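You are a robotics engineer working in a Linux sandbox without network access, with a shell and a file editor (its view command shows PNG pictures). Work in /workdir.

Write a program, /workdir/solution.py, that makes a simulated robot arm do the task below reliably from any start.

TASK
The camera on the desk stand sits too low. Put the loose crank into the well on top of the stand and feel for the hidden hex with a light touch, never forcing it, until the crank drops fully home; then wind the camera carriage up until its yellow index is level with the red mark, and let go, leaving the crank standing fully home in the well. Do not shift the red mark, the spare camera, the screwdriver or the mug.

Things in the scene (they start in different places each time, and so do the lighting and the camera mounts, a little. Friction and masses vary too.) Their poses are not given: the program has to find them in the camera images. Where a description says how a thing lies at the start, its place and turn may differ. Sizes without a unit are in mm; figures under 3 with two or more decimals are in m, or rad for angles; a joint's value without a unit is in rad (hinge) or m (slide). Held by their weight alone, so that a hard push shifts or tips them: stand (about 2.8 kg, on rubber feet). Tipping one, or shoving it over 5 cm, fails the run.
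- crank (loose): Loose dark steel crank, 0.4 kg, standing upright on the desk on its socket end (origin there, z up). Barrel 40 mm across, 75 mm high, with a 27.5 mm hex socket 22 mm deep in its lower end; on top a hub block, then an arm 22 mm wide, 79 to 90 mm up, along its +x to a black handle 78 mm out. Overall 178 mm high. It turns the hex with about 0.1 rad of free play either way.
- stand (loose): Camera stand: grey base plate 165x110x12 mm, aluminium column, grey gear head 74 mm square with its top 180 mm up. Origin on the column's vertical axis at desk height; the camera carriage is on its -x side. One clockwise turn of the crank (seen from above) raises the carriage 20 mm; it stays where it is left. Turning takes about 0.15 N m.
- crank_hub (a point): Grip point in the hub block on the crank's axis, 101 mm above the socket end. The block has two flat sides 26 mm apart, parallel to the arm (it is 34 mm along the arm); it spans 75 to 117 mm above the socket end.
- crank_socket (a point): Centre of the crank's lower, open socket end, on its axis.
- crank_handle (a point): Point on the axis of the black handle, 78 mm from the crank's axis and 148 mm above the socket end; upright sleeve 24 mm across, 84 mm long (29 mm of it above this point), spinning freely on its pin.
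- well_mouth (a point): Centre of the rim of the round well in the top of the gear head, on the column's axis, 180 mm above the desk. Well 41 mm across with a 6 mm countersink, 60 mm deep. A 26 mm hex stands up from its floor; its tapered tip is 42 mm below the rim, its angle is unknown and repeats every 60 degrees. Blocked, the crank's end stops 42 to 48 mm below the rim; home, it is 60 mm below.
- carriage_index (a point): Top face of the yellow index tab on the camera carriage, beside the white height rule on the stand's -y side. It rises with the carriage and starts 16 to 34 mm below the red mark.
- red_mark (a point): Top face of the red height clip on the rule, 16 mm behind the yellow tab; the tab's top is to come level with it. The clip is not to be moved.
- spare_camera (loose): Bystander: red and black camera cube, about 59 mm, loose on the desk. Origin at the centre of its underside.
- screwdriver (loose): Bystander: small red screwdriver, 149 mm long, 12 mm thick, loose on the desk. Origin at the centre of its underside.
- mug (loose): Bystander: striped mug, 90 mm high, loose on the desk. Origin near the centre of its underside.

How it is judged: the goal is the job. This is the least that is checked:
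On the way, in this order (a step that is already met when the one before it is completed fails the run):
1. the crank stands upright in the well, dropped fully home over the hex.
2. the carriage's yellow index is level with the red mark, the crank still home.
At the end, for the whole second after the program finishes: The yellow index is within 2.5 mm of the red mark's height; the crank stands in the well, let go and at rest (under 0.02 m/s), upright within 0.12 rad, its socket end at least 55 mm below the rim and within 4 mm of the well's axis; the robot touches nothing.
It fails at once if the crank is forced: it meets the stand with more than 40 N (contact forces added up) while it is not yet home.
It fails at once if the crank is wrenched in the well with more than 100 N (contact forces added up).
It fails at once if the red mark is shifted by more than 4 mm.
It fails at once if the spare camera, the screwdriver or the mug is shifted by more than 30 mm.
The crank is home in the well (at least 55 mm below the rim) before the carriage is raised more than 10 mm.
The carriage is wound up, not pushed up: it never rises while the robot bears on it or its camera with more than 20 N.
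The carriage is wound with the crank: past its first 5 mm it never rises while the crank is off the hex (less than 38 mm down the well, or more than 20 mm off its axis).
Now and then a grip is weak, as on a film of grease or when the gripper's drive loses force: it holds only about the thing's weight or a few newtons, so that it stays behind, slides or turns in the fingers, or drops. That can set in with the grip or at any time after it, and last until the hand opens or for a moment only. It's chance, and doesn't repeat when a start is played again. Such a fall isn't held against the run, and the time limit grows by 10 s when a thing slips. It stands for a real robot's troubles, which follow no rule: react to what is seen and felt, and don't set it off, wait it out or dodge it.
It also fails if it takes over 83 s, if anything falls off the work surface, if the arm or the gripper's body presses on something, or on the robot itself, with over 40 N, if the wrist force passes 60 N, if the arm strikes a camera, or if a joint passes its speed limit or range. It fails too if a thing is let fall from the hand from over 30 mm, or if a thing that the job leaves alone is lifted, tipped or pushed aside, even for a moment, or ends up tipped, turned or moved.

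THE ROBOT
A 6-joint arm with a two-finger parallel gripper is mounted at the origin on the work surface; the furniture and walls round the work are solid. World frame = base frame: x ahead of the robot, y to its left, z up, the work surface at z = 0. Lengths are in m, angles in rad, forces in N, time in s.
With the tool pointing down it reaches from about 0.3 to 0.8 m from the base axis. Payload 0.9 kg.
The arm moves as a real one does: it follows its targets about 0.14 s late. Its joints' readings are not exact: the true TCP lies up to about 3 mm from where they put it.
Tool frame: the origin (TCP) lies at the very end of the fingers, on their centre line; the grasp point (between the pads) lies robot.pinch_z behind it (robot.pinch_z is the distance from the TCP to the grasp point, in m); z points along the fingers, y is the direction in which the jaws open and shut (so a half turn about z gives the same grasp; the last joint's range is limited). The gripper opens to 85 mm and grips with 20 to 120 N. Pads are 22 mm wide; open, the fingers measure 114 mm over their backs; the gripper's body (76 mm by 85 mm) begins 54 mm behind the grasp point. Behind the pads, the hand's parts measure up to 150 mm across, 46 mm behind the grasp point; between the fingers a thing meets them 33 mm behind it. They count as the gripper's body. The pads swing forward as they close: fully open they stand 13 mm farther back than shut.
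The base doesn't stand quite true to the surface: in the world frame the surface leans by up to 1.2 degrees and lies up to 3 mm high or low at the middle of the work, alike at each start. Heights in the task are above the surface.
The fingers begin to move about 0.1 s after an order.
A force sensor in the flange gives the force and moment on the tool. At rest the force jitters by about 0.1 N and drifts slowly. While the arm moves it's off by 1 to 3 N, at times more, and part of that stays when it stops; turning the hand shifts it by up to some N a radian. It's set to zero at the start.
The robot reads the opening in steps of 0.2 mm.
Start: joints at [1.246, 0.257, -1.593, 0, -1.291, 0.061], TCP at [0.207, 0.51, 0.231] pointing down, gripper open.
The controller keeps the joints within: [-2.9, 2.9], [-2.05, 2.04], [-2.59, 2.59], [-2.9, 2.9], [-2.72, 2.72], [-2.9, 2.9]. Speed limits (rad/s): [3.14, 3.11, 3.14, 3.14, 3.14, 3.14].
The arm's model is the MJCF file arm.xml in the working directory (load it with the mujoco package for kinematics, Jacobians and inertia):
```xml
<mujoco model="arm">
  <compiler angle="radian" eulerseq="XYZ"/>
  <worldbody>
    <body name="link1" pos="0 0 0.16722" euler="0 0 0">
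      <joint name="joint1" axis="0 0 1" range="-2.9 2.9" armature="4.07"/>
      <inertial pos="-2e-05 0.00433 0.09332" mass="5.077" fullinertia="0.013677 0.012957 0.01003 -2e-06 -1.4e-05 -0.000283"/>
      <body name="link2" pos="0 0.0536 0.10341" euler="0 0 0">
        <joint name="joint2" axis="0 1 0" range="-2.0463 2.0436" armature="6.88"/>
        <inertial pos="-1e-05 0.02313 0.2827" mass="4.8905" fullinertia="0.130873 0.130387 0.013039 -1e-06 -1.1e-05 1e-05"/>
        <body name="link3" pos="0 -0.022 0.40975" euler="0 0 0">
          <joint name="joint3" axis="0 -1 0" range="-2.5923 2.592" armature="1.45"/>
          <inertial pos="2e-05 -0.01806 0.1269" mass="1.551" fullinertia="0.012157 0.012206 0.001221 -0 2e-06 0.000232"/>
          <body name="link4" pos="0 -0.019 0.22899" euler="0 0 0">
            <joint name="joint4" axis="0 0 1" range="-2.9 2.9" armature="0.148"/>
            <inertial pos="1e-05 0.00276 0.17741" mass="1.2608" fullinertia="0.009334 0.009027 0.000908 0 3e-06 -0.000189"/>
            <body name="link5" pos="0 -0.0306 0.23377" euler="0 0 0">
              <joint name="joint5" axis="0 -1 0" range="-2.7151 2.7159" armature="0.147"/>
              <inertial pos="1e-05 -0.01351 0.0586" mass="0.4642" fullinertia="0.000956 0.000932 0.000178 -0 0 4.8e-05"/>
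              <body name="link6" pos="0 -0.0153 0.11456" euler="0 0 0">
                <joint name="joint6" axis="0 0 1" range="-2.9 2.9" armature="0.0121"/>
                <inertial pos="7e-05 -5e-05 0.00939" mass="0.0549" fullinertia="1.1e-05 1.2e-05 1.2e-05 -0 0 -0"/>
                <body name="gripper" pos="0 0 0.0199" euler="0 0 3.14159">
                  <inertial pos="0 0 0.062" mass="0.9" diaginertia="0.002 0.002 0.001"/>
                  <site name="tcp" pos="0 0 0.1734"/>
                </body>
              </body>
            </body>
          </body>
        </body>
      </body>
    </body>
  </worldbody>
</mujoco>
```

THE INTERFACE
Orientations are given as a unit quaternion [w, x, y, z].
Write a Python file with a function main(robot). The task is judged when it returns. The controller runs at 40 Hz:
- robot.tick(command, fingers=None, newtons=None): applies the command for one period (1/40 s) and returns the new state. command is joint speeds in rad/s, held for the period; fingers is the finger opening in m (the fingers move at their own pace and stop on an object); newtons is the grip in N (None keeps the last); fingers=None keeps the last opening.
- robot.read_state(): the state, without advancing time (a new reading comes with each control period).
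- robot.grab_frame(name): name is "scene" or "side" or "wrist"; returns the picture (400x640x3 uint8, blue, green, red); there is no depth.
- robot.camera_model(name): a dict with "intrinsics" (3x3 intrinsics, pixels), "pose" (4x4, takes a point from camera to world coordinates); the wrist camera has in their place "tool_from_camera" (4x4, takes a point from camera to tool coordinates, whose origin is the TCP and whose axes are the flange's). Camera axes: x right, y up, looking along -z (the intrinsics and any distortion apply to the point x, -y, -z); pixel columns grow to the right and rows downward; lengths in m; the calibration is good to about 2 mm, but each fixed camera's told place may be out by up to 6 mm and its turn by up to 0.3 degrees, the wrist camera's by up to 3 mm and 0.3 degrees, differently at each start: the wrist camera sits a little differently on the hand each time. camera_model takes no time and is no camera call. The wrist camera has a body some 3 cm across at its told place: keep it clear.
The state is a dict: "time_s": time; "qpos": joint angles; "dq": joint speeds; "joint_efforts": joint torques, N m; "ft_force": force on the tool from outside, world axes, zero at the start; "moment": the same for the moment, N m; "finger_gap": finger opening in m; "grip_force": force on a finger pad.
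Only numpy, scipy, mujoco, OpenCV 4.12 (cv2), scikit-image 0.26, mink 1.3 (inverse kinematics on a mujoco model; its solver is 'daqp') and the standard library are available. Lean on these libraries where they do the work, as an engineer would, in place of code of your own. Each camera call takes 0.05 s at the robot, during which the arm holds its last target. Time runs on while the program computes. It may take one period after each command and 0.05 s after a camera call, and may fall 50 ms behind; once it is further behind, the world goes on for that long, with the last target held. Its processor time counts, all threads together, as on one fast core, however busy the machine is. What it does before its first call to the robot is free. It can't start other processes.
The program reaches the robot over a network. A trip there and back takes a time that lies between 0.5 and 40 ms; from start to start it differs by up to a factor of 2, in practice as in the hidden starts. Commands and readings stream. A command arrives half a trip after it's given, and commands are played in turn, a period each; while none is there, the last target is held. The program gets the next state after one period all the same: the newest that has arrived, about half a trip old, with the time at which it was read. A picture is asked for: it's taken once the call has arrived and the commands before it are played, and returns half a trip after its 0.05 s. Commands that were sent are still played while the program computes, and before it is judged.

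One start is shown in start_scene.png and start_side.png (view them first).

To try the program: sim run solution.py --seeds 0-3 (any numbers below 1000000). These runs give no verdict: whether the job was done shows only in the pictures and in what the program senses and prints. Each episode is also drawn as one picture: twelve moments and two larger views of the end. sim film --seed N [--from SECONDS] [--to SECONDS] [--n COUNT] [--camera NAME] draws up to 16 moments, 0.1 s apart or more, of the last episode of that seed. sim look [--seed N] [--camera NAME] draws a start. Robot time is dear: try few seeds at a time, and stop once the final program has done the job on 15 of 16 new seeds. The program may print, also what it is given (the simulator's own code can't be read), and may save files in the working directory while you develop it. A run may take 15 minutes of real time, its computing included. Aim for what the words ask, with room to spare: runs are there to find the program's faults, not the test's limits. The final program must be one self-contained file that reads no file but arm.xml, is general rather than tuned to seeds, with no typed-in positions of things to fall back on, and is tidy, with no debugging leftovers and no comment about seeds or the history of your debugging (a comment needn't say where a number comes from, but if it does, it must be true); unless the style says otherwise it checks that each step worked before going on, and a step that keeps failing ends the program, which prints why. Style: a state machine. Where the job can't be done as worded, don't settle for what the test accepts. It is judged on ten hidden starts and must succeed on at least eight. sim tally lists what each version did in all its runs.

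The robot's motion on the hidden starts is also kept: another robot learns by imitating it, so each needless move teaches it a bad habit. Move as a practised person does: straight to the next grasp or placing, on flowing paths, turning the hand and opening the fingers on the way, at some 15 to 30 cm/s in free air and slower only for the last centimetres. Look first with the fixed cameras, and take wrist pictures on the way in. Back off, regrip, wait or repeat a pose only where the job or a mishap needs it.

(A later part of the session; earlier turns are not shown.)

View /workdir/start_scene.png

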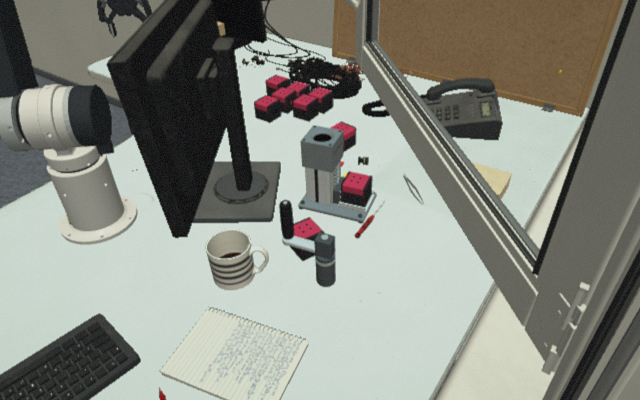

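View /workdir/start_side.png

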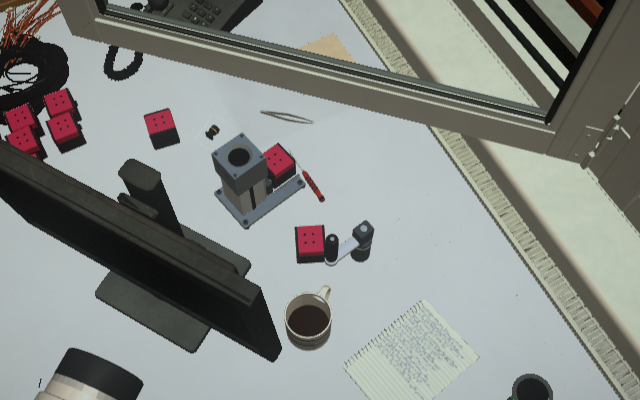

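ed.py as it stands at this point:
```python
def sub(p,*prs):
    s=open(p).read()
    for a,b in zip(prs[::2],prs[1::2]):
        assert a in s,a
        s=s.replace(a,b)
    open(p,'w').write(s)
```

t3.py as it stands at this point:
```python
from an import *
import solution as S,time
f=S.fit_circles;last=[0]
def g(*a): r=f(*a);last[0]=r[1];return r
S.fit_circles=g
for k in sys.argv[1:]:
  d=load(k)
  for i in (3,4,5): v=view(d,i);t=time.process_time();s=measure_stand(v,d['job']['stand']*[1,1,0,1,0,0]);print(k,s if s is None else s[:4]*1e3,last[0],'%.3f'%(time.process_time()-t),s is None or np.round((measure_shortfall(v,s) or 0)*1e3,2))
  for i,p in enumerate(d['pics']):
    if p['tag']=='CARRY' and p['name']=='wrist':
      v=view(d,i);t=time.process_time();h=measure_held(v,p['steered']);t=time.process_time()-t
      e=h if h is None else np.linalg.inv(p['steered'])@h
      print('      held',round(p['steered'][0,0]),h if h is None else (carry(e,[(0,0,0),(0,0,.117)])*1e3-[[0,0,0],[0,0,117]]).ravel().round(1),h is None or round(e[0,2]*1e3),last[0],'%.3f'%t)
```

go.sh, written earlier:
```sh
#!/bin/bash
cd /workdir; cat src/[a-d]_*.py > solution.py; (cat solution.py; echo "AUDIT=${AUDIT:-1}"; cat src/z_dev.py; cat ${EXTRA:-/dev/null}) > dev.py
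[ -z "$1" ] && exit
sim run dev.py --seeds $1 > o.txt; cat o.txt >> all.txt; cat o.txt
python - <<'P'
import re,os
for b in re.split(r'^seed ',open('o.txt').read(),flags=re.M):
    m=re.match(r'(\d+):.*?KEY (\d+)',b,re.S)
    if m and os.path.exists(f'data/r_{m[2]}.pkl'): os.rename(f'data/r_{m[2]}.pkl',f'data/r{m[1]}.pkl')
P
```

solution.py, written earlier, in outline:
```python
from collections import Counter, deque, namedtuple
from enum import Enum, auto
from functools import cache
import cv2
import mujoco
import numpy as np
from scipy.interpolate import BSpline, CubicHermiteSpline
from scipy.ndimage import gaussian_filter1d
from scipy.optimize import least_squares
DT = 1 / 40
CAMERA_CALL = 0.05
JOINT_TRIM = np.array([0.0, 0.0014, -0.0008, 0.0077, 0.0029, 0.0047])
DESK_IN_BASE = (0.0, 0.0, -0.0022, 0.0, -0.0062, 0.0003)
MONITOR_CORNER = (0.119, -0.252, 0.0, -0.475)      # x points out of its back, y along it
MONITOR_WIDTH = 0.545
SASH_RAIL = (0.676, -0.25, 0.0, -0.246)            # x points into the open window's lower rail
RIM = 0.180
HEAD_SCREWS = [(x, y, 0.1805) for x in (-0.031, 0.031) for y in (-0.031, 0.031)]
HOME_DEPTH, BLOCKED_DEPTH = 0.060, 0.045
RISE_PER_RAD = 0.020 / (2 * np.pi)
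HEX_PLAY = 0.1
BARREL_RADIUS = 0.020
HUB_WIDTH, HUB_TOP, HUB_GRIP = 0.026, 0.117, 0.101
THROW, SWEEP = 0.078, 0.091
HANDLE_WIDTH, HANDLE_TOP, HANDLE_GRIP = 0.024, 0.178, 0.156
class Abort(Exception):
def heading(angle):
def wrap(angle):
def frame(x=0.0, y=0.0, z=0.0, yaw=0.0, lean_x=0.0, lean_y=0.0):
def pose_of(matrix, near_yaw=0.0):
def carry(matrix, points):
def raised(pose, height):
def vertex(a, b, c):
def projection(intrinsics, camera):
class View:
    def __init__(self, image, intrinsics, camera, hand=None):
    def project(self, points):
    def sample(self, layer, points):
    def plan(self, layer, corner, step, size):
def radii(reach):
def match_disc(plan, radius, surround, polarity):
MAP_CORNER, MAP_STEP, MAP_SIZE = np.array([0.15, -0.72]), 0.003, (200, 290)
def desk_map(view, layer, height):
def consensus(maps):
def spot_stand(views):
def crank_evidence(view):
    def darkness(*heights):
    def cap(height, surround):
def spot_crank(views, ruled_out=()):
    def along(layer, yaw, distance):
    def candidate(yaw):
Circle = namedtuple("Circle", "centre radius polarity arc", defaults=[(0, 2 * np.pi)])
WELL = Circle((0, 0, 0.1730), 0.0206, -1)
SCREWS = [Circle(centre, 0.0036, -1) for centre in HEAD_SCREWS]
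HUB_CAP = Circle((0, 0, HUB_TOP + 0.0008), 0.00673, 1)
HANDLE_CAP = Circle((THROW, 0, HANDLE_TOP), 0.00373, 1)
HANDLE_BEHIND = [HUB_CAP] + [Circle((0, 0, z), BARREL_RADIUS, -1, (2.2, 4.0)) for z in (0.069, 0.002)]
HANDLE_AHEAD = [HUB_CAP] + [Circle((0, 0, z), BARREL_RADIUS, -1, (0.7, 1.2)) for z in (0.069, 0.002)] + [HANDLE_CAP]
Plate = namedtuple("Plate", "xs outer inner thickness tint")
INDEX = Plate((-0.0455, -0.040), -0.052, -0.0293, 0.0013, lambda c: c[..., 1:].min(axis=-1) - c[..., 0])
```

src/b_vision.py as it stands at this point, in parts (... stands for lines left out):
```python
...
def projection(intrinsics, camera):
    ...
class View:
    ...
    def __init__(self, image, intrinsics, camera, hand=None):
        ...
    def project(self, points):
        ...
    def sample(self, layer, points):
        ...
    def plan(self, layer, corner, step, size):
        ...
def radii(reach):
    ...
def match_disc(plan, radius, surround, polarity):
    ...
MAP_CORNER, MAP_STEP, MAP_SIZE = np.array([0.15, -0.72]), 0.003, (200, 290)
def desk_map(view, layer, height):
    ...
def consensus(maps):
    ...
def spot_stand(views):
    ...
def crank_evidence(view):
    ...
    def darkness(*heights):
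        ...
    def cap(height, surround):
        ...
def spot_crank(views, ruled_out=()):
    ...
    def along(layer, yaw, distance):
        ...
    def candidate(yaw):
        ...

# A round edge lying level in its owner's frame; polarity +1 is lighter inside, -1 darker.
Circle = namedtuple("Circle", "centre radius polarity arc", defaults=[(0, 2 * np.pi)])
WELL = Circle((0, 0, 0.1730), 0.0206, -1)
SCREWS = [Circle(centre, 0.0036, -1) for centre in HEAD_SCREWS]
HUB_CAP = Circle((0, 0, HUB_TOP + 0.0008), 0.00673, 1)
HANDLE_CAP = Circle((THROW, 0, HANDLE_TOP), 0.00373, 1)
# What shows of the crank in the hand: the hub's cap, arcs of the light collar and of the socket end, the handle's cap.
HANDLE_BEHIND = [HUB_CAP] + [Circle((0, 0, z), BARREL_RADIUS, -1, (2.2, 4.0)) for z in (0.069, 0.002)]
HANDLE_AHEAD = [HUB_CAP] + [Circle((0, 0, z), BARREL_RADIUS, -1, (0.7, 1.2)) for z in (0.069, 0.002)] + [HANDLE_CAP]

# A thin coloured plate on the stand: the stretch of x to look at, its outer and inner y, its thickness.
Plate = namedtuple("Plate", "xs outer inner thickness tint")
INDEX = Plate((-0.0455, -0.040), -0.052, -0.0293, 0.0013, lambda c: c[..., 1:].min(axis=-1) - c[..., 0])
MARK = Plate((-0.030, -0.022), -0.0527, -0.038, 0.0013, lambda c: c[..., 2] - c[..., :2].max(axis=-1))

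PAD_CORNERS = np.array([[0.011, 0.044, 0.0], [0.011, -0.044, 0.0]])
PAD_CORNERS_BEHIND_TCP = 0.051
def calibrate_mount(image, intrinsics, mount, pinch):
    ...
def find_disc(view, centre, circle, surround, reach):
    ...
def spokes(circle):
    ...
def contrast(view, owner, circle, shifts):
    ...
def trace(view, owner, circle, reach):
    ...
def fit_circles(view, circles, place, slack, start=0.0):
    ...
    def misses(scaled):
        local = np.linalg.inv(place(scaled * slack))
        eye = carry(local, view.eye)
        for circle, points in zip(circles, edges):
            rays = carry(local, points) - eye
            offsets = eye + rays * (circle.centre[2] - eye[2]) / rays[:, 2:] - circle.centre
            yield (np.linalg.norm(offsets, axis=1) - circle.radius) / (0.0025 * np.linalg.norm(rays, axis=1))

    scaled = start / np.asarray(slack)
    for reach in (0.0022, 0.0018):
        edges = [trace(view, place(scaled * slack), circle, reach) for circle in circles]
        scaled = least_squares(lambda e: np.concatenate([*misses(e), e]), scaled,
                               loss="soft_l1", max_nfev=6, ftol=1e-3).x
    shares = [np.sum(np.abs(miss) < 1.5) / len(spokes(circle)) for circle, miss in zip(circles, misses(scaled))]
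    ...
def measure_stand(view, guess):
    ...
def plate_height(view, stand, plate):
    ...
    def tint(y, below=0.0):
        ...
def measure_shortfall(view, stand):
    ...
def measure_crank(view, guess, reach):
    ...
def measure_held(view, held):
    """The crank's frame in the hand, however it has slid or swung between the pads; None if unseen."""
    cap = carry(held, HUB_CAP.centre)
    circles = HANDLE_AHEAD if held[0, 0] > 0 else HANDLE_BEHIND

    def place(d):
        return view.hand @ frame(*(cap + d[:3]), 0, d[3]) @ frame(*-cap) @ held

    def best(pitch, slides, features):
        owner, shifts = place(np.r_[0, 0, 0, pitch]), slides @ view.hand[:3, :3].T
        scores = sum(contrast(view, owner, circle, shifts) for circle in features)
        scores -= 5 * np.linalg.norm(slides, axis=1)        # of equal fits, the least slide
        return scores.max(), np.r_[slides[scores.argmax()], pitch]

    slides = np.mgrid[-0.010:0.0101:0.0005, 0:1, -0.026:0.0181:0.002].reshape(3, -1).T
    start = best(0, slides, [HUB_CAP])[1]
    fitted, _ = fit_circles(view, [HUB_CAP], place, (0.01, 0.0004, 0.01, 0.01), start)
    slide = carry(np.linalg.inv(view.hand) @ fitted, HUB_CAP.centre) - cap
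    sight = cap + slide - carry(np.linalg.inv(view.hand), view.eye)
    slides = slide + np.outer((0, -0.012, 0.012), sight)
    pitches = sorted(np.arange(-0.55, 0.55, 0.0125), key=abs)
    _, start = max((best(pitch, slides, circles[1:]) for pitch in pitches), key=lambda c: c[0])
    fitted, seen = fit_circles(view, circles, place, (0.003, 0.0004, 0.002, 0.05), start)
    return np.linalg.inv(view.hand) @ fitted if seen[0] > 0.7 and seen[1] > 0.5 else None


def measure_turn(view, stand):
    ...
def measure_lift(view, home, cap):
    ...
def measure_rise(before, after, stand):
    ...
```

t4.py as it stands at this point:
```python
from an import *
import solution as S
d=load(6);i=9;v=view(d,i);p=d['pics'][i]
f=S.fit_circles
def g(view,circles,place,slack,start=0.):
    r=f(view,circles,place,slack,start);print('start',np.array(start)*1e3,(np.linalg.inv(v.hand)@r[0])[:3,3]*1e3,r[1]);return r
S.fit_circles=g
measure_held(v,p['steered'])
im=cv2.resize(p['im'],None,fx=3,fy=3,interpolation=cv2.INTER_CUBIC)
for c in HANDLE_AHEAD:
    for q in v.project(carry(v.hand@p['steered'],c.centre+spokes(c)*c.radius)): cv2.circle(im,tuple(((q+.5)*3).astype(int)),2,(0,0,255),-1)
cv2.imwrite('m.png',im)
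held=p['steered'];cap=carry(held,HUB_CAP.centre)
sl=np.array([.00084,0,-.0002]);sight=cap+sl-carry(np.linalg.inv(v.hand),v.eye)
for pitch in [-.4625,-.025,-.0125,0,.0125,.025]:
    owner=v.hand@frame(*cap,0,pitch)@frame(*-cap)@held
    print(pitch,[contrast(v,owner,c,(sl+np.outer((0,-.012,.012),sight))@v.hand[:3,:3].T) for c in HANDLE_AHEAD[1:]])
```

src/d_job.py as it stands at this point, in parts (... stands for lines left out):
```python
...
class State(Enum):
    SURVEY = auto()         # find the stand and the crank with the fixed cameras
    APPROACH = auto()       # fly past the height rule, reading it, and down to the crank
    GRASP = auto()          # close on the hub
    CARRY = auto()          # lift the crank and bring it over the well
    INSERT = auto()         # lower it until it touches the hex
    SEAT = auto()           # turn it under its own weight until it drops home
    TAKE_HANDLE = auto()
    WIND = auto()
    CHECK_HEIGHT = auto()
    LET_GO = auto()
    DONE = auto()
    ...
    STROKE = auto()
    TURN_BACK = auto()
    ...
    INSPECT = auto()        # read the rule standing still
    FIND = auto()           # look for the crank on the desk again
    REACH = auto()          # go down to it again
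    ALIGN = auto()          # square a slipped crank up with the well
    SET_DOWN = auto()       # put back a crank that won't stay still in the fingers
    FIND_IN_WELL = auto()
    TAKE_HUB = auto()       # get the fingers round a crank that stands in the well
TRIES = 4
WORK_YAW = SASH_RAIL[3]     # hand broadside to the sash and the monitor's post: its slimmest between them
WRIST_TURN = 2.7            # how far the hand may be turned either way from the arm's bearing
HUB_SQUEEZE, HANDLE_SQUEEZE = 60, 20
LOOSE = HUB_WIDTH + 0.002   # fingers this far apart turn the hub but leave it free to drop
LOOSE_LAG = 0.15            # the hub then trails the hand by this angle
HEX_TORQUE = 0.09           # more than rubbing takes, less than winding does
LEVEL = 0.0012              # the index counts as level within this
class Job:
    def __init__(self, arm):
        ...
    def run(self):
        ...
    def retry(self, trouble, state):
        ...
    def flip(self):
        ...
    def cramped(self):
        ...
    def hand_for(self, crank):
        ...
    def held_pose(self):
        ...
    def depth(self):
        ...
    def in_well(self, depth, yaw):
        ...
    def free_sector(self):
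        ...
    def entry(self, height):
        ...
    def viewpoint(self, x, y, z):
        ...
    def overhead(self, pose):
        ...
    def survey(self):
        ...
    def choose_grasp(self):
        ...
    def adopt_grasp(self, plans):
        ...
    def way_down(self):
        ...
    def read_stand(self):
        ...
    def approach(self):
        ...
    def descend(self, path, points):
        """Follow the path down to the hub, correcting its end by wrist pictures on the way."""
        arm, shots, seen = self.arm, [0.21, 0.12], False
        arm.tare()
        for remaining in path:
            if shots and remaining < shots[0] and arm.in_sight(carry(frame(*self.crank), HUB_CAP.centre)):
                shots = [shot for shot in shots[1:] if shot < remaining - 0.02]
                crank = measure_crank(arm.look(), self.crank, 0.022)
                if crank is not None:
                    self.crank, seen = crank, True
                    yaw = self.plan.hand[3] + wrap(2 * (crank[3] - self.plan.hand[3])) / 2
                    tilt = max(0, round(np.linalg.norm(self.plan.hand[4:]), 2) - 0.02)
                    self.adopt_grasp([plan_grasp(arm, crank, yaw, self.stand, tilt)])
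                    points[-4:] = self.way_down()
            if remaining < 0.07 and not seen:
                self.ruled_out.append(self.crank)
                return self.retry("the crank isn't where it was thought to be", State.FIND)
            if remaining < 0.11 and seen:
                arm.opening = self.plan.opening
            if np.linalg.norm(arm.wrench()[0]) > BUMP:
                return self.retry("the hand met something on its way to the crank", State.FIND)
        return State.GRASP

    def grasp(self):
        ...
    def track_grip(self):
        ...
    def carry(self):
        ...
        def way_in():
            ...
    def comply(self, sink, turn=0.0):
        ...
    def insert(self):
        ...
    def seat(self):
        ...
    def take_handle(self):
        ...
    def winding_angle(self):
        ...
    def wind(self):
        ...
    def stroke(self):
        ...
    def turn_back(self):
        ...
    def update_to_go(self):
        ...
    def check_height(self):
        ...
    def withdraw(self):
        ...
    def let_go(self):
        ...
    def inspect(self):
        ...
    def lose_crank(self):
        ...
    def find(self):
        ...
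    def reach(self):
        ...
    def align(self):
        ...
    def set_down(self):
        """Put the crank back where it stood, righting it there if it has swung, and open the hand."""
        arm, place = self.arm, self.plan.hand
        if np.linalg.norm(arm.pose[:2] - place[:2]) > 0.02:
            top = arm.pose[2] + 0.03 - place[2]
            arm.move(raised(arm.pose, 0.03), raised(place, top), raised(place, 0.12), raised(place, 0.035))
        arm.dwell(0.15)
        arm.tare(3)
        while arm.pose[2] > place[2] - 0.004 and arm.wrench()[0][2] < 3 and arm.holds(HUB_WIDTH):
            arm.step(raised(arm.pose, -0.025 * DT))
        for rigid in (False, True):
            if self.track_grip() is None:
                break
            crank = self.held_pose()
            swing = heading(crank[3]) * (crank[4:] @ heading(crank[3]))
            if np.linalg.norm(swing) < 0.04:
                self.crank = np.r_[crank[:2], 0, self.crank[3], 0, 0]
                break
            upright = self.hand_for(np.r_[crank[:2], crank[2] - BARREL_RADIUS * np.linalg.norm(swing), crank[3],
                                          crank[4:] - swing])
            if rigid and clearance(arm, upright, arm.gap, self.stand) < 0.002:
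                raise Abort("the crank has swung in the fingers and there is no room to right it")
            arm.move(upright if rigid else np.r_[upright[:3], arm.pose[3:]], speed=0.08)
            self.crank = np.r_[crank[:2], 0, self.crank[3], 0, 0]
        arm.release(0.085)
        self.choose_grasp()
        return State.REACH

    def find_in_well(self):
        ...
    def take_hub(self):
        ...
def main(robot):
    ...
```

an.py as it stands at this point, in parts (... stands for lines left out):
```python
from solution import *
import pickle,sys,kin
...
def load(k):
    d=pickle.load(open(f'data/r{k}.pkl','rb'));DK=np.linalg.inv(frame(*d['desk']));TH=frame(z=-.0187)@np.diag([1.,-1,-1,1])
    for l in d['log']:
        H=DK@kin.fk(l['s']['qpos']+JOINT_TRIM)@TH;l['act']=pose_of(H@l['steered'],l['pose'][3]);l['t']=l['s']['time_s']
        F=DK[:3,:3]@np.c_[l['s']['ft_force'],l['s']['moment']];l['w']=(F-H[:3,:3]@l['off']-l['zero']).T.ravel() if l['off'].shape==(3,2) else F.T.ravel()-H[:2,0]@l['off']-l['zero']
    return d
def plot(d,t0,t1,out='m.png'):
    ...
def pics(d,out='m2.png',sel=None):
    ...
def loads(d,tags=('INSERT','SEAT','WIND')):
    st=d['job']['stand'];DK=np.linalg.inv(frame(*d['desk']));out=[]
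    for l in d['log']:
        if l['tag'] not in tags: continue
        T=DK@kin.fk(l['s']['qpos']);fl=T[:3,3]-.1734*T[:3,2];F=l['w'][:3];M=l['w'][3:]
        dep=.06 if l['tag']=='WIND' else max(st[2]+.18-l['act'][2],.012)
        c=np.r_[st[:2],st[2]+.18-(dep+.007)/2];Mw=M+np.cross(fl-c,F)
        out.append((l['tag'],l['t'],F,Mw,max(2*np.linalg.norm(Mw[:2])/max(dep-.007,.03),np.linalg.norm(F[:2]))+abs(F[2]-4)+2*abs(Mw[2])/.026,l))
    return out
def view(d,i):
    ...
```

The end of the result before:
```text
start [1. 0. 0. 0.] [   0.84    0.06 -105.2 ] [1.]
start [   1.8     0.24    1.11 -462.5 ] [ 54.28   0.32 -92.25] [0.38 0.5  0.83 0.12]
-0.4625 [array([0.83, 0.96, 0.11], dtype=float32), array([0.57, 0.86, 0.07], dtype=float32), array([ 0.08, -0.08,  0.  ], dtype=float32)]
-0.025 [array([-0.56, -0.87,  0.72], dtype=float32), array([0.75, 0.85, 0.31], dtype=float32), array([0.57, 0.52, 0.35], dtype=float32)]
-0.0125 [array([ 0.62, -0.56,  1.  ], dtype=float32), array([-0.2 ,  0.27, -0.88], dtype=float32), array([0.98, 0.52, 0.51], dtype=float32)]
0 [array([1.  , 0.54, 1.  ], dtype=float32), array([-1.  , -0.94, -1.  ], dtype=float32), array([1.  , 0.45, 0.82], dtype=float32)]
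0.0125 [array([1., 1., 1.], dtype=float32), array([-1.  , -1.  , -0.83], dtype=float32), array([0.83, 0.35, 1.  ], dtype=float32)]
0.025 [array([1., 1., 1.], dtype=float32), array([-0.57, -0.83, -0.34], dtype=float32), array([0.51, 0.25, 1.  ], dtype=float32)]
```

```bash
cd /workdir && python - <<'E'
from ed import sub
sub('src/b_vision.py','''        scores = sum(contrast(view, owner, circle, shifts) for circle in features)
        scores -= 5 * np.linalg.norm(slides, axis=1)        # of equal fits, the least slide
''','''        scores = sum(contrast(view, owner, circle, shifts).clip(0) for circle in features)
        scores -= 5 * np.linalg.norm(slides, axis=1) + abs(pitch)       # of like fits, the least slip
''','''    pitches = sorted(np.arange(-0.55, 0.55, 0.0125), key=abs)
    _, start = max((best(pitch, slides, circles[1:]) for pitch in pitches), key=lambda c: c[0])
''','''    _, start = max((best(pitch, slides, circles[1:]) for pitch in np.arange(-0.55, 0.55, 0.0125)),
                   key=lambda option: option[0])
''','''# What shows of the crank in the hand: the hub's cap, arcs of the light collar and of the socket end, the handle's cap.
''','''# What shows of the crank in the hand: its caps, and arcs of the barrel's light collar and of the socket end.
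''','''[HUB_CAP] + [Circle((0, 0, z), BARREL_RADIUS, -1, (0.7, 1.2)) for z in (0.069, 0.002)] + [HANDLE_CAP]''','''[HUB_CAP, Circle((0, 0, 0.069), BARREL_RADIUS, -1, (0.7, 1.2)), HANDLE_CAP]''')
E
./go.sh; python t3.py 0 2 3 4 5 6 7 11 12 2>&1 | grep -v "^[0-9]"
```

```text
      held -1 [ 0.9 -0.3 -0.3  1.2 -0.3 -0.3] 2 [1.   0.95 0.85] 0.053
      held -1 [ 1.  -0.3 -0.2  1.1 -0.3 -0.2] 1 [1.   0.95 0.8 ] 0.049
      held 1 [ 0. -0.  0. -0. -0.  0.] 0 [1.   0.83 0.29] 0.039
      held 1 [-2.2  0.1 -3.2  0.2  0.1 -3.2] 20 [1.   0.83 1.  ] 0.051
      held -1 [ 0.8 -0.1  0.8  1.  -0.1  0.8] 1 [1.   0.95 1.  ] 0.053
      held -1 [ 0.8 -0.1  0.7  1.  -0.1  0.7] 2 [1.   0.95 1.  ] 0.050
      held -1 [-3.8 -0.1 -1.5  0.7 -0.1 -1.6] 39 [1.   0.95 1.  ] 0.045
      held -1 [-4.  -0.2 -1.6  0.8 -0.2 -1.7] 41 [1.  0.9 0.7] 0.042
      held 1 [ 1.3 -0.1 -0.2  0.6 -0.1 -0.2] -5 [1.   0.83 0.79] 0.050
      held 1 [ 1.1 -0.1 -0.2  0.6 -0.1 -0.2] -4 [1.   1.   0.79] 0.051
      held 1 [ 0.3  0.2 -0.7  0.6  0.2 -0.7] 3 [1.   0.83 0.75] 0.052
      held 1 [ 0.1  0.1 -0.8  0.6  0.1 -0.8] 4 [1.   1.   0.75] 0.049
      held -1 [-1.   0.1 -0.3 -2.1  0.1 -0.3] -9 [1.   0.95 1.  ] 0.051
      held -1 [-1.1  0.  -0.5 -2.   0.  -0.5] -8 [1.   0.95 0.6 ] 0.054
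      held -1 [-1.   0.  -0.8 -1.8  0.  -0.8] -7 [1.   0.95 0.75] 0.056
      held -1 [-1.   0.1 -0.8 -1.8  0.1 -0.8] -7 [1.   0.95 0.7 ] 0.051
      held 1 [-3.6  0.4 -1.1  0.2  0.4 -1.2] 33 [1.  1.  0.5] 0.053
      held 1 [-3.7  0.4 -1.1  0.2  0.4 -1.2] 33 [0.96 1.   0.46] 0.052
      held 1 [-3.6  0.4 -1.1  0.2  0.4 -1.2] 33 [0.96 1.   0.5 ] 0.055
      held 1 [-3.4 -0.2 -5.   5.2 -0.2 -5.3] 74 [1.   0.83 0.38] 0.046
      held 1 [-3.5 -0.2 -5.   5.2 -0.2 -5.3] 74 [1.   0.83 0.38] 0.048
      held 1 [-3.5 -0.2 -5.   5.2 -0.2 -5.3] 74 [1.   0.83 0.38] 0.049
```

```bash
cd /workdir && ./go.sh 7
```

```text
seed 7: ran (30.95 s, 0.12 s of it while the program computed)
  peaks (forces smoothed over 0.04 s; joint_speed as a share of its limit): {'wrist_N': 23.72, 'joint_speed': 0.48}
  printed:
    KEY 95421
      0.0 s  SURVEY
      0.1 s  APPROACH
      6.1 s  GRASP
      6.5 s  CARRY
             the crank slipped on the way
      8.7 s  ALIGN
             the crank won't stay still in the fingers
      8.7 s  SET_DOWN
     12.9 s  REACH
     15.4 s  GRASP
     15.9 s  CARRY
     18.5 s  INSERT
     20.3 s  SEAT
     20.9 s  TAKE_HANDLE
     22.6 s  WIND
     26.5 s  CHECK_HEIGHT
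             index +0.3 mm short of the mark
     26.5 s  LET_GO
    Done: the index is level with the mark and the crank stands home in the well.
    END 27.5417 0.02067489385766921
    AUDIT None [ 0.5248 -0.1378  0.0006  2.2382  0.      0.    ] 0.00032285061451431396
seed 7 drawn, picture: /workdir/pics/film_38_7.png
1 run
```

```bash
cd /workdir && python an.py 7 5.5 28 CARRY ALIGN SET_DOWN SEAT LET_GO AUDIT
```

View /workdir/m2.png

View /workdir/m.png

```text
cpu [0.043, 0.047, 0.047, 0.047, 0.047, 0.047, 0.051, 0.091] 0.0
```

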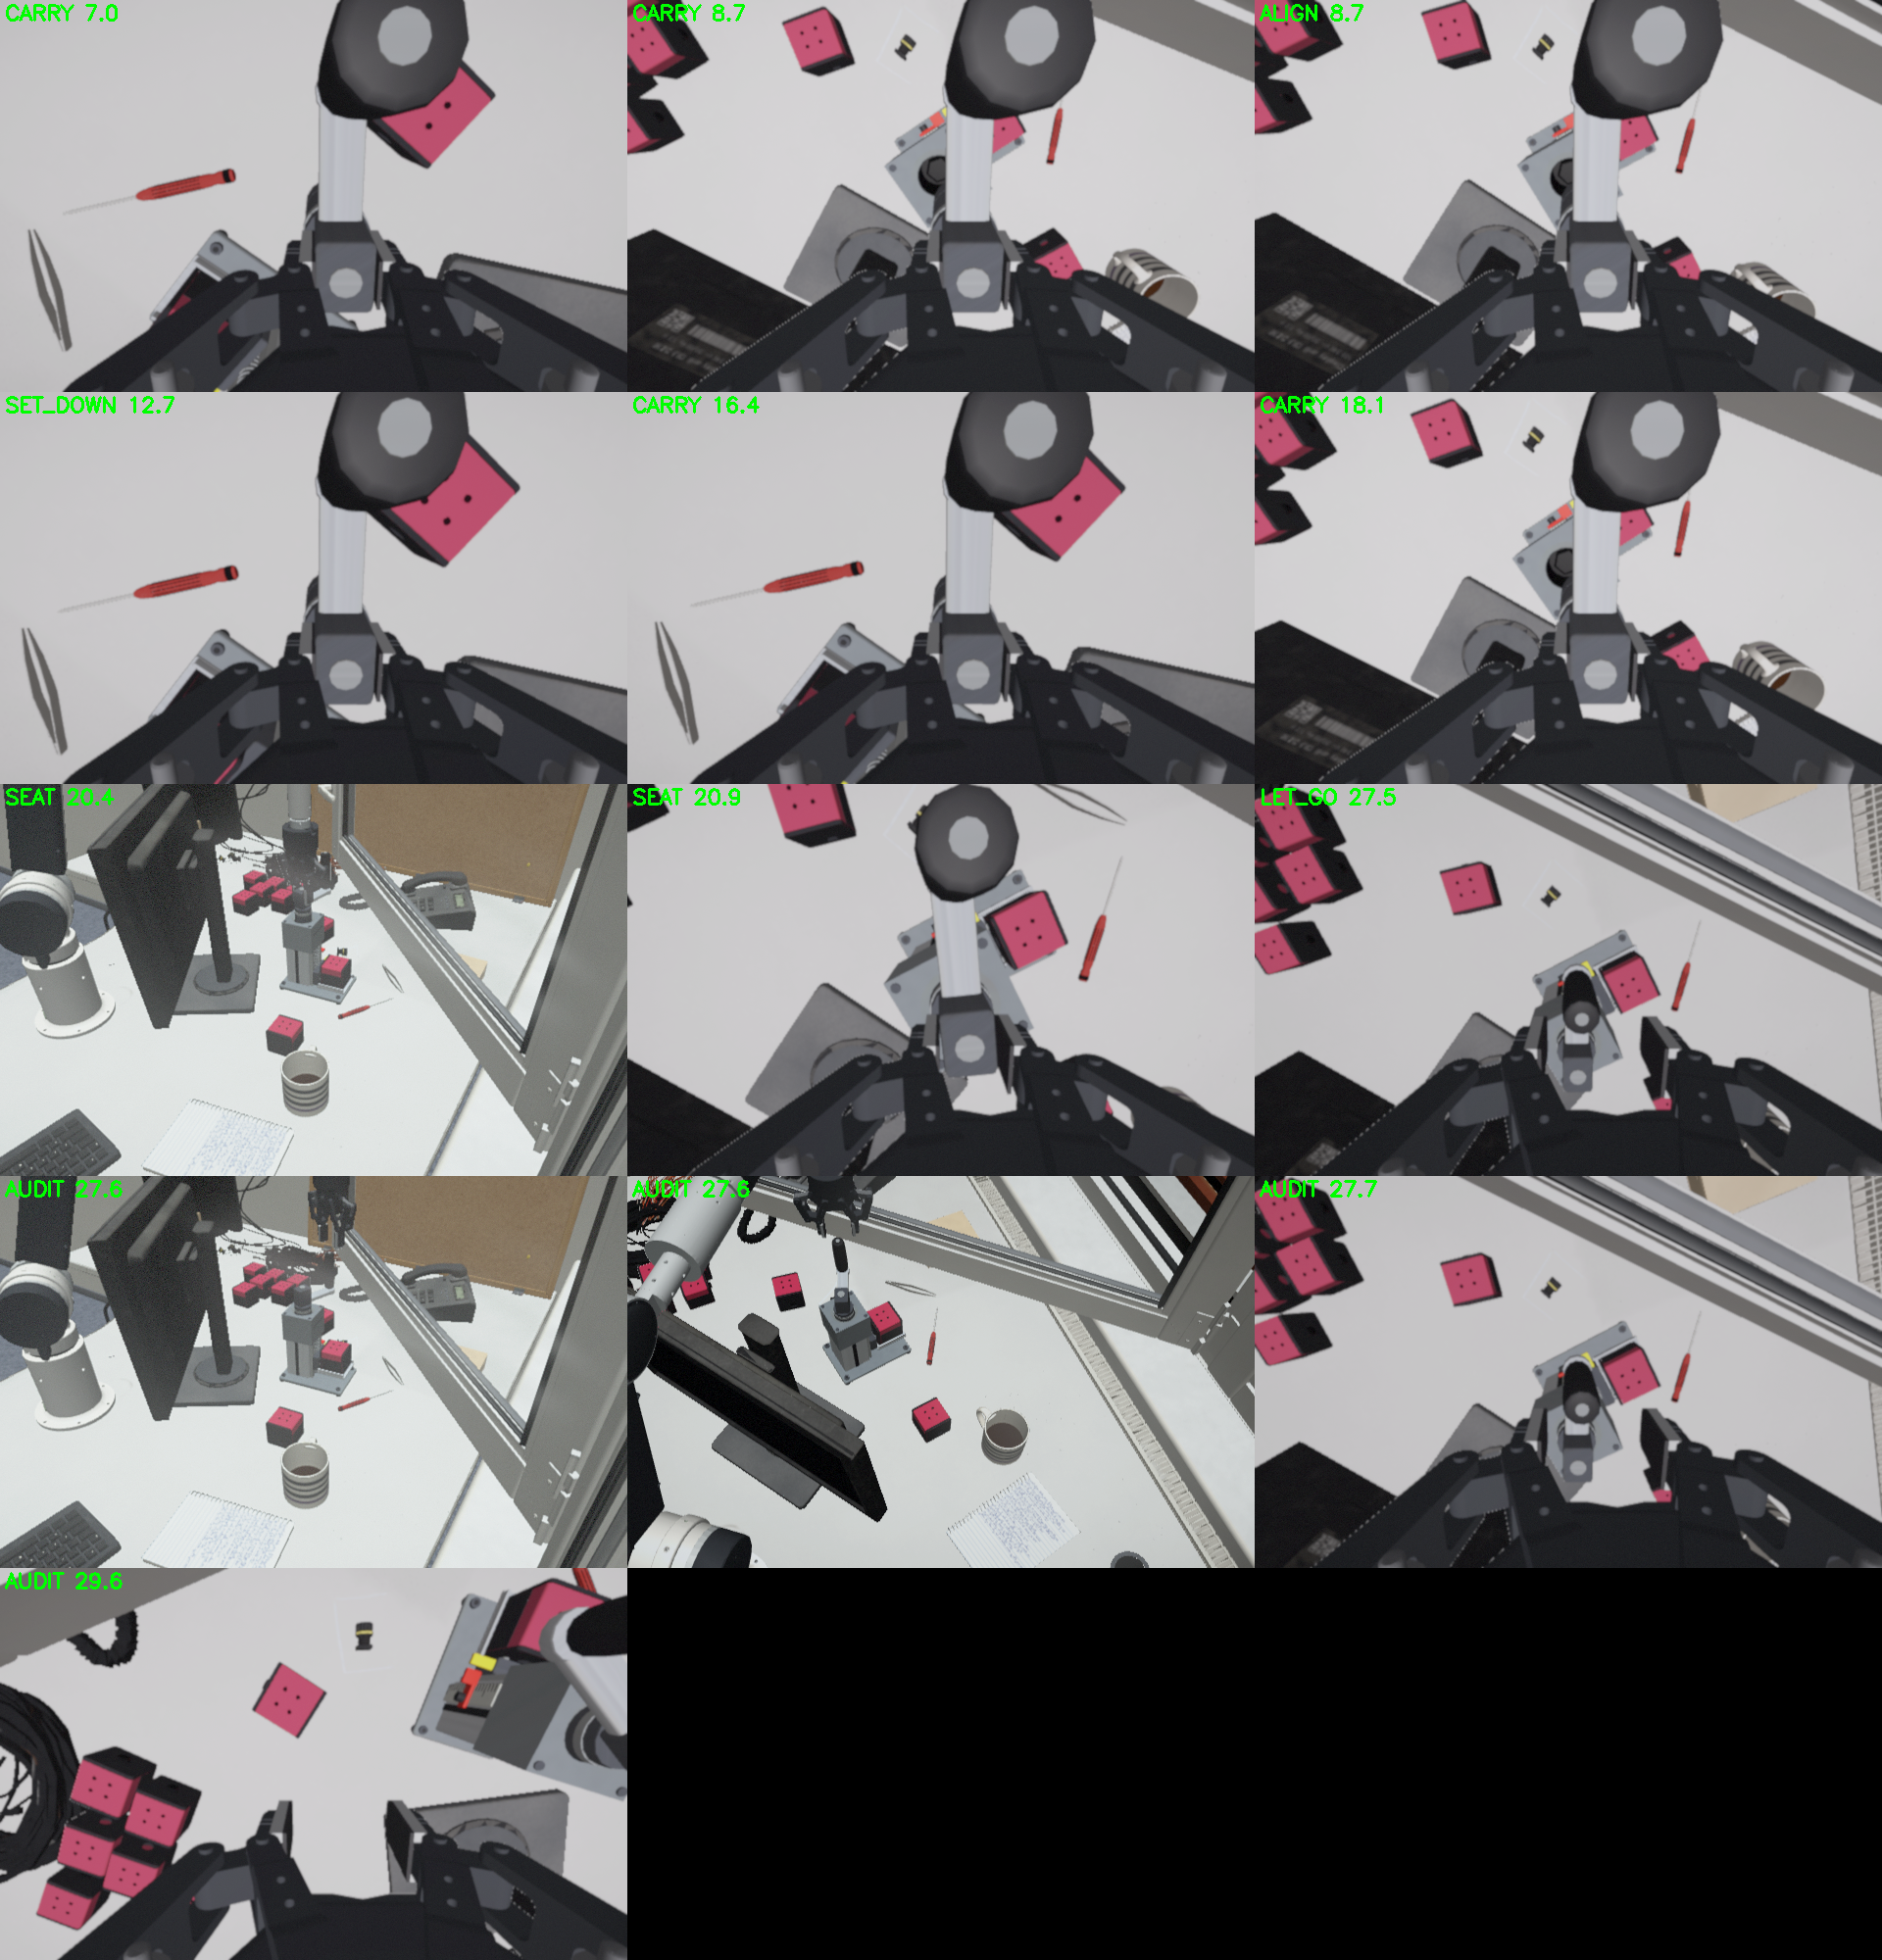

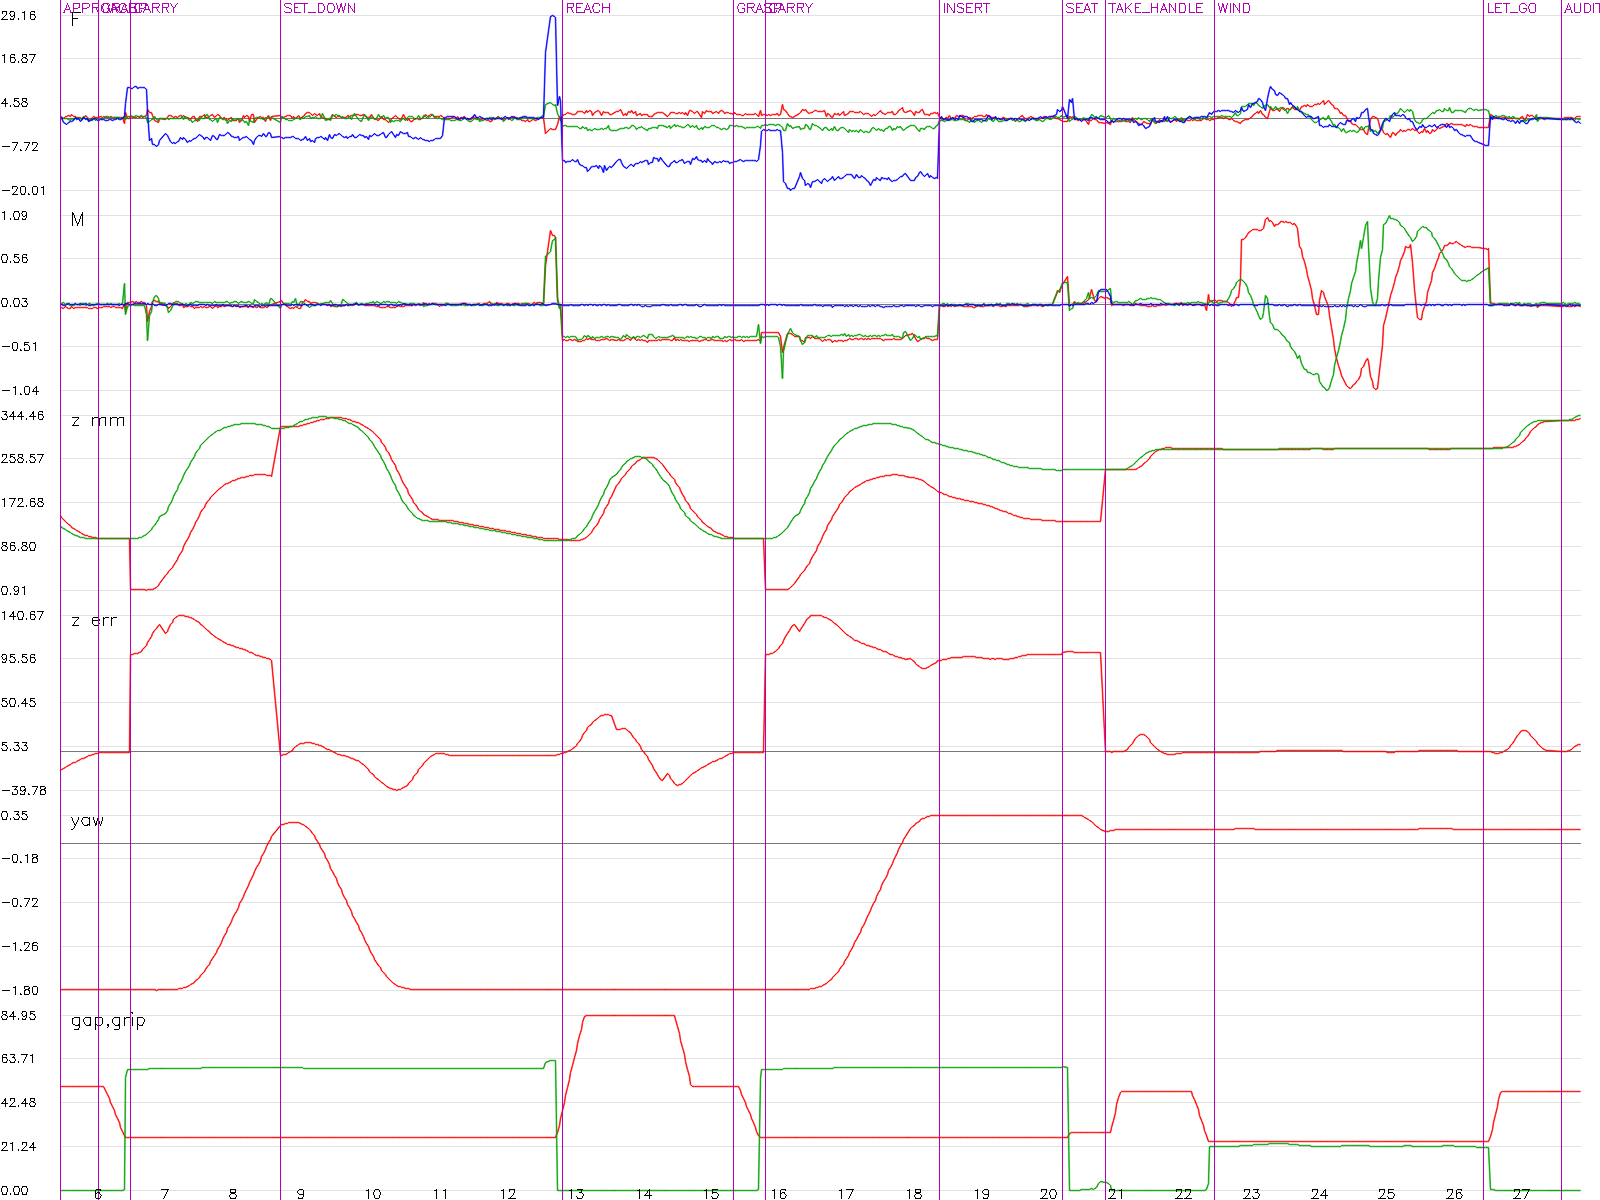

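```bash
cd /workdir && sed -i 's/^d=load(6);i=9/d=load(sys.argv[1]);i=int(sys.argv[2])/; s/p\[.steered.\]/p["plan"]/g' t4.py && python - <<'E'
from an import *
d=load(7);print([(i,p['tag']) for i,p in enumerate(d['pics'])])
E
python t4.py 7 9; python t4.py 7 8
```

```text
[(0, 'SURVEY'), (1, 'SURVEY'), (2, 'SURVEY'), (3, 'APPROACH'), (4, 'APPROACH'), (5, 'APPROACH'), (6, 'APPROACH'), (7, 'APPROACH'), (8, 'CARRY'), (9, 'CARRY'), (10, 'ALIGN'), (11, 'SET_DOWN'), (12, 'REACH'), (13, 'REACH'), (14, 'CARRY'), (15, 'CARRY'), (16, 'SEAT'), (17, 'SEAT'), (18, 'CHECK_HEIGHT'), (19, 'LET_GO'), (20, 'AUDIT'), (21, 'AUDIT'), (22, 'AUDIT'), (23, 'AUDIT')]
start [0. 0. 0. 0.] [   0.    0. -101.] [1.]
start [-0.8  -0.16 -1.28 12.5 ] [  -1.14    0.08 -101.47] [1.   0.5  0.75]
-0.4625 [array([0.43, 0.28, 0.07], dtype=float32), array([0., 0., 0.], dtype=float32)]
-0.025 [array([-0.89, -0.65, -0.98], dtype=float32), array([0.93, 0.44, 0.44], dtype=float32)]
-0.0125 [array([-0.95, -0.84, -0.98], dtype=float32), array([0.88, 0.35, 0.9 ], dtype=float32)]
0 [array([-0.99, -0.93, -0.27], dtype=float32), array([0.66, 0.3 , 1.  ], dtype=float32)]
0.0125 [array([-0.32, -1.  ,  0.75], dtype=float32), array([0.51, 0.2 , 0.96], dtype=float32)]
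0.025 [array([ 0.63, -0.35,  1.  ], dtype=float32), array([0.34, 0.18, 0.62], dtype=float32)]
start [0. 0. 0. 0.] [   0.    0. -101.] [1.]
start [-0.8  -0.16 -1.28 12.5 ] [  -0.65    0.14 -101.34] [1.   0.83 0.79]
-0.4625 [array([0., 0., 0.], dtype=float32), array([0., 0., 0.], dtype=float32)]
-0.025 [array([-0.33, -0.18, -0.39], dtype=float32), array([0.98, 0.45, 0.47], dtype=float32)]
-0.0125 [array([-0.36, -0.27, -0.4 ], dtype=float32), array([0.88, 0.35, 0.94], dtype=float32)]
0 [array([-0.37, -0.31,  0.06], dtype=float32), array([0.66, 0.3 , 1.  ], dtype=float32)]
0.0125 [array([ 0.14, -0.3 ,  0.92], dtype=float32), array([0.5 , 0.2 , 0.96], dtype=float32)]
0.025 [array([0.9 , 0.19, 1.  ], dtype=float32), array([0.33, 0.18, 0.61], dtype=float32)]
```

```bash
cd /workdir && python - <<'E'
from ed import sub
sub('src/b_vision.py','''        scaled = least_squares(lambda e: np.concatenate([*misses(e), e]), scaled,
                               loss="soft_l1", max_nfev=6, ftol=1e-3).x
''','''        scaled = scaled + least_squares(lambda step: np.concatenate([*misses(scaled + step), scaled + step]),
                                        np.zeros(len(slack)), loss="soft_l1", max_nfev=6, ftol=1e-3).x
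''')
E
./go.sh; cat > t5.py <<'E'
from an import *
import solution as S,time
f=S.fit_circles;last=[0]
def g(*a): r=f(*a);last[0]=r[1];return r
S.fit_circles=g
for k in sys.argv[1:]:
  d=load(k)
  for i,p in enumerate(d['pics']):
    if p['tag'] in('CARRY','ALIGN','SET_DOWN') and p['name']=='wrist':
      pl=p.get('plan',p['steered'])
      v=view(d,i);t=time.process_time();h=measure_held(v,pl);t=time.process_time()-t
      e=h if h is None else np.linalg.inv(pl)@h
      x=''
      if h is not None:
        x=[]
        for c in (HANDLE_AHEAD if pl[0,0]>0 else HANDLE_BEHIND):
          o=v.hand@h;L=np.linalg.inv(o);P=carry(L,trace(v,o,c,.0018))-c.centre;r=np.linalg.norm(P,axis=1)-c.radius;x.append('%d/%d %.2f±%.2f'%(len(r),len(spokes(c)),np.median(r)*1e3,r.std()*1e3))
      print(k,i,round(pl[0,0]),h if h is None else (carry(e,[(0,0,0),(0,0,.117)])*1e3-[[0,0,0],[0,0,117]]).ravel().round(1),h is None or round(e[0,2]*1e3),last[0],'%.3f'%t,x)
E
python t5.py 0 2 3 4 5 6 7 11 12
```

```text
0 8 -1 [ 0.9 -0.3 -0.3  1.2 -0.3 -0.3] 2 [1.   0.95 0.85] 0.047 ['24/24 -0.08±0.14', '20/20 0.06±0.41', '20/20 0.07±0.59']
0 9 -1 [ 1.  -0.3 -0.2  1.1 -0.3 -0.2] 1 [1.   0.95 0.8 ] 0.048 ['24/24 -0.08±0.14', '20/20 0.06±0.41', '19/20 0.13±0.58']
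2 8 1 [ 0.9 -0.1  0.2  0.  -0.1  0.2] -7 [1.   0.83 1.  ] 0.032 ['24/24 -0.05±0.15', '5/6 -0.38±0.35', '24/24 -0.00±0.05']
2 9 1 [-2.2  0.1 -3.2  0.2  0.1 -3.2] 20 [1.   0.83 1.  ] 0.033 ['24/24 -0.03±0.12', '6/6 -0.37±0.36', '24/24 0.07±0.06']
3 8 -1 [ 0.8 -0.1  0.8  1.  -0.1  0.8] 1 [1.   0.95 1.  ] 0.031 ['24/24 -0.09±0.11', '19/20 0.09±0.21', '20/20 0.00±0.32']
3 9 -1 [ 0.8 -0.1  0.7  1.  -0.1  0.7] 2 [1.   0.95 1.  ] 0.030 ['24/24 -0.08±0.11', '19/20 0.08±0.21', '20/20 0.05±0.34']
4 8 -1 [-3.8 -0.1 -1.5  0.7 -0.1 -1.6] 39 [1.   0.95 1.  ] 0.032 ['24/24 -0.07±0.08', '19/20 0.07±0.19', '20/20 -0.08±0.18']
4 9 -1 [-4.  -0.2 -1.7  0.8 -0.2 -1.8] 41 [1.  0.9 0.7] 0.033 ['24/24 -0.04±0.08', '19/20 0.02±0.24', '15/20 -0.11±0.45']
5 8 1 [ 1.3 -0.1 -0.2  0.6 -0.1 -0.2] -5 [1.   0.83 0.79] 0.043 ['24/24 -0.04±0.09', '5/6 -0.35±0.34', '19/24 -0.01±0.06']
5 9 1 [ 1.1 -0.1 -0.2  0.6 -0.1 -0.2] -4 [1.   1.   0.79] 0.050 ['24/24 -0.02±0.10', '6/6 -0.32±0.09', '19/24 0.01±0.05']
6 8 1 [ 0.3  0.2 -0.7  0.6  0.2 -0.7] 3 [1.   0.83 0.75] 0.049 ['24/24 0.05±0.16', '5/6 -0.19±0.30', '21/24 0.10±0.07']
6 9 1 [ 0.1  0.1 -0.8  0.6  0.1 -0.8] 4 [1.   1.   0.75] 0.050 ['24/24 0.04±0.14', '6/6 -0.30±0.18', '21/24 0.12±0.08']
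7 8 1 [-0.7  0.1 -0.4 -0.2  0.1 -0.4] 4 [1.   0.83 0.71] 0.048 ['24/24 0.00±0.17', '6/6 -0.06±0.60', '19/24 0.08±0.07']
7 9 1 [-1.3  0.  -0.6 -0.4  0.  -0.6] 8 [1.   1.   0.58] 0.048 ['24/24 -0.00±0.12', '6/6 -0.41±0.23', '19/24 0.11±0.09']
7 10 1 [-1.3  0.  -0.6 -0.4  0.  -0.6] 8 [1.   0.83 0.58] 0.044 ['24/24 -0.01±0.11', '6/6 -0.42±0.22', '19/24 0.11±0.09']
7 11 1 [-0.8  0.1 -0.4 -0.3  0.1 -0.4] 5 [1.   0.67 0.71] 0.047 ['24/24 0.01±0.16', '5/6 -0.29±0.46', '19/24 0.08±0.08']
7 14 1 [-0.8  0.2 -0.9 -0.4  0.2 -0.9] 4 [1.   0.67 0.75] 0.048 ['24/24 0.04±0.22', '6/6 -0.12±0.62', '21/24 0.10±0.07']
7 15 1 [-1.5  0.1 -1.1 -0.5  0.1 -1.1] 8 [1.   0.67 0.58] 0.045 ['24/24 0.01±0.15', '6/6 -0.47±0.23', '21/24 0.12±0.09']
11 8 1 [-3.6  0.4 -1.1  0.2  0.4 -1.2] 33 [1.  1.  0.5] 0.051 ['24/24 -0.03±0.29', '6/6 -0.18±0.19', '24/24 0.24±0.21']
11 9 1 [-3.7  0.4 -1.1  0.2  0.4 -1.2] 33 [0.96 1.   0.46] 0.057 ['24/24 -0.02±0.28', '6/6 -0.20±0.18', '24/24 0.24±0.21']
11 10 1 [-3.6  0.4 -1.1  0.2  0.4 -1.2] 33 [0.96 1.   0.5 ] 0.046 ['24/24 -0.02±0.29', '6/6 -0.18±0.18', '24/24 0.24±0.21']
12 8 1 [-3.4 -0.2 -5.   5.2 -0.2 -5.3] 74 [1.   0.83 0.38] 0.051 ['24/24 -0.05±0.11', '5/6 -0.36±0.37', '9/24 0.01±0.07']
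12 9 1 [-3.5 -0.2 -5.   5.2 -0.2 -5.3] 74 [1.   0.83 0.38] 0.051 ['24/24 -0.06±0.11', '5/6 -0.36±0.36', '9/24 -0.00±0.07']
12 10 1 [-3.5 -0.2 -5.   5.2 -0.2 -5.3] 74 [1.   0.83 0.38] 0.045 ['24/24 -0.05±0.11', '5/6 -0.37±0.36', '9/24 0.00±0.07']
```

```bash
cd /workdir && python - <<'E'
from ed import sub
sub('src/b_vision.py','if seen[0] > 0.7 and seen[1] > 0.5 else None','if seen[0] > 0.7 and seen[1:].mean() > 0.4 else None')
sub('src/d_job.py','''        arm, shots, seen = self.arm, [0.21, 0.12], False
        arm.tare()
''','''        arm, shots, seen = self.arm, [0.21, 0.12], False
        arm.tare(2)
''','''            arm.step(raised(arm.pose, -0.025 * DT))
''','''            arm.step(raised(arm.pose, -0.02 * DT))
        arm.step(arm.actual())
''')
sub('an.py',"l['act']=pose_of(H@l['steered'],l['pose'][3])","l['act']=pose_of(H,l['pose'][3]);l['cr']=pose_of(H@l['steered'])","st[2]+.18-l['act'][2]","st[2]+.18-l['cr'][2]")
E
./go.sh 2,12
```

```text
seed 2: ran (15.67 s, 0.07 s of it while the program computed)
  peaks (forces smoothed over 0.04 s; joint_speed as a share of its limit): {'wrist_N': 10.17, 'joint_speed': 0.58}
  printed:
    KEY 103871
      0.0 s  SURVEY
      0.1 s  APPROACH
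      6.7 s  GRASP
      7.2 s  CARRY
     11.0 s  INSERT
     12.8 s  SEAT
             the crank didn't drop home
     13.2 s  SEAT
             the crank didn't drop home
     13.5 s  SEAT
             the crank didn't drop home
     13.9 s  SEAT
    Stopped: the crank didn't drop home, 4 times.
    END 14.2083 0.02521998511270105
    Stopped: x
seed 12: ran (24.71 s, 0.15 s of it while the program computed)
  peaks (forces smoothed over 0.04 s; joint_speed as a share of its limit): {'wrist_N': 12.77, 'joint_speed': 0.46}
  printed:
    KEY 124104
      0.0 s  SURVEY
      0.1 s  APPROACH
      6.7 s  GRASP
      7.6 s  CARRY
     10.1 s  INSERT
     11.9 s  SEAT
     13.2 s  TAKE_HANDLE
     14.8 s  WIND
     20.2 s  CHECK_HEIGHT
             index +0.3 mm short of the mark
     20.2 s  LET_GO
    Done: the index is level with the mark and the crank stands home in the well.
    END 21.2333 0.03035932430906109
    AUDIT None [ 0.5266 -0.1529  0.0001  2.2068  0.      0.    ] 0.0001390259253062076
seed 2 drawn, picture: /workdir/pics/film_40_2.png
seed 12 drawn, picture: /workdir/pics/film_40_12.png
2 run
```

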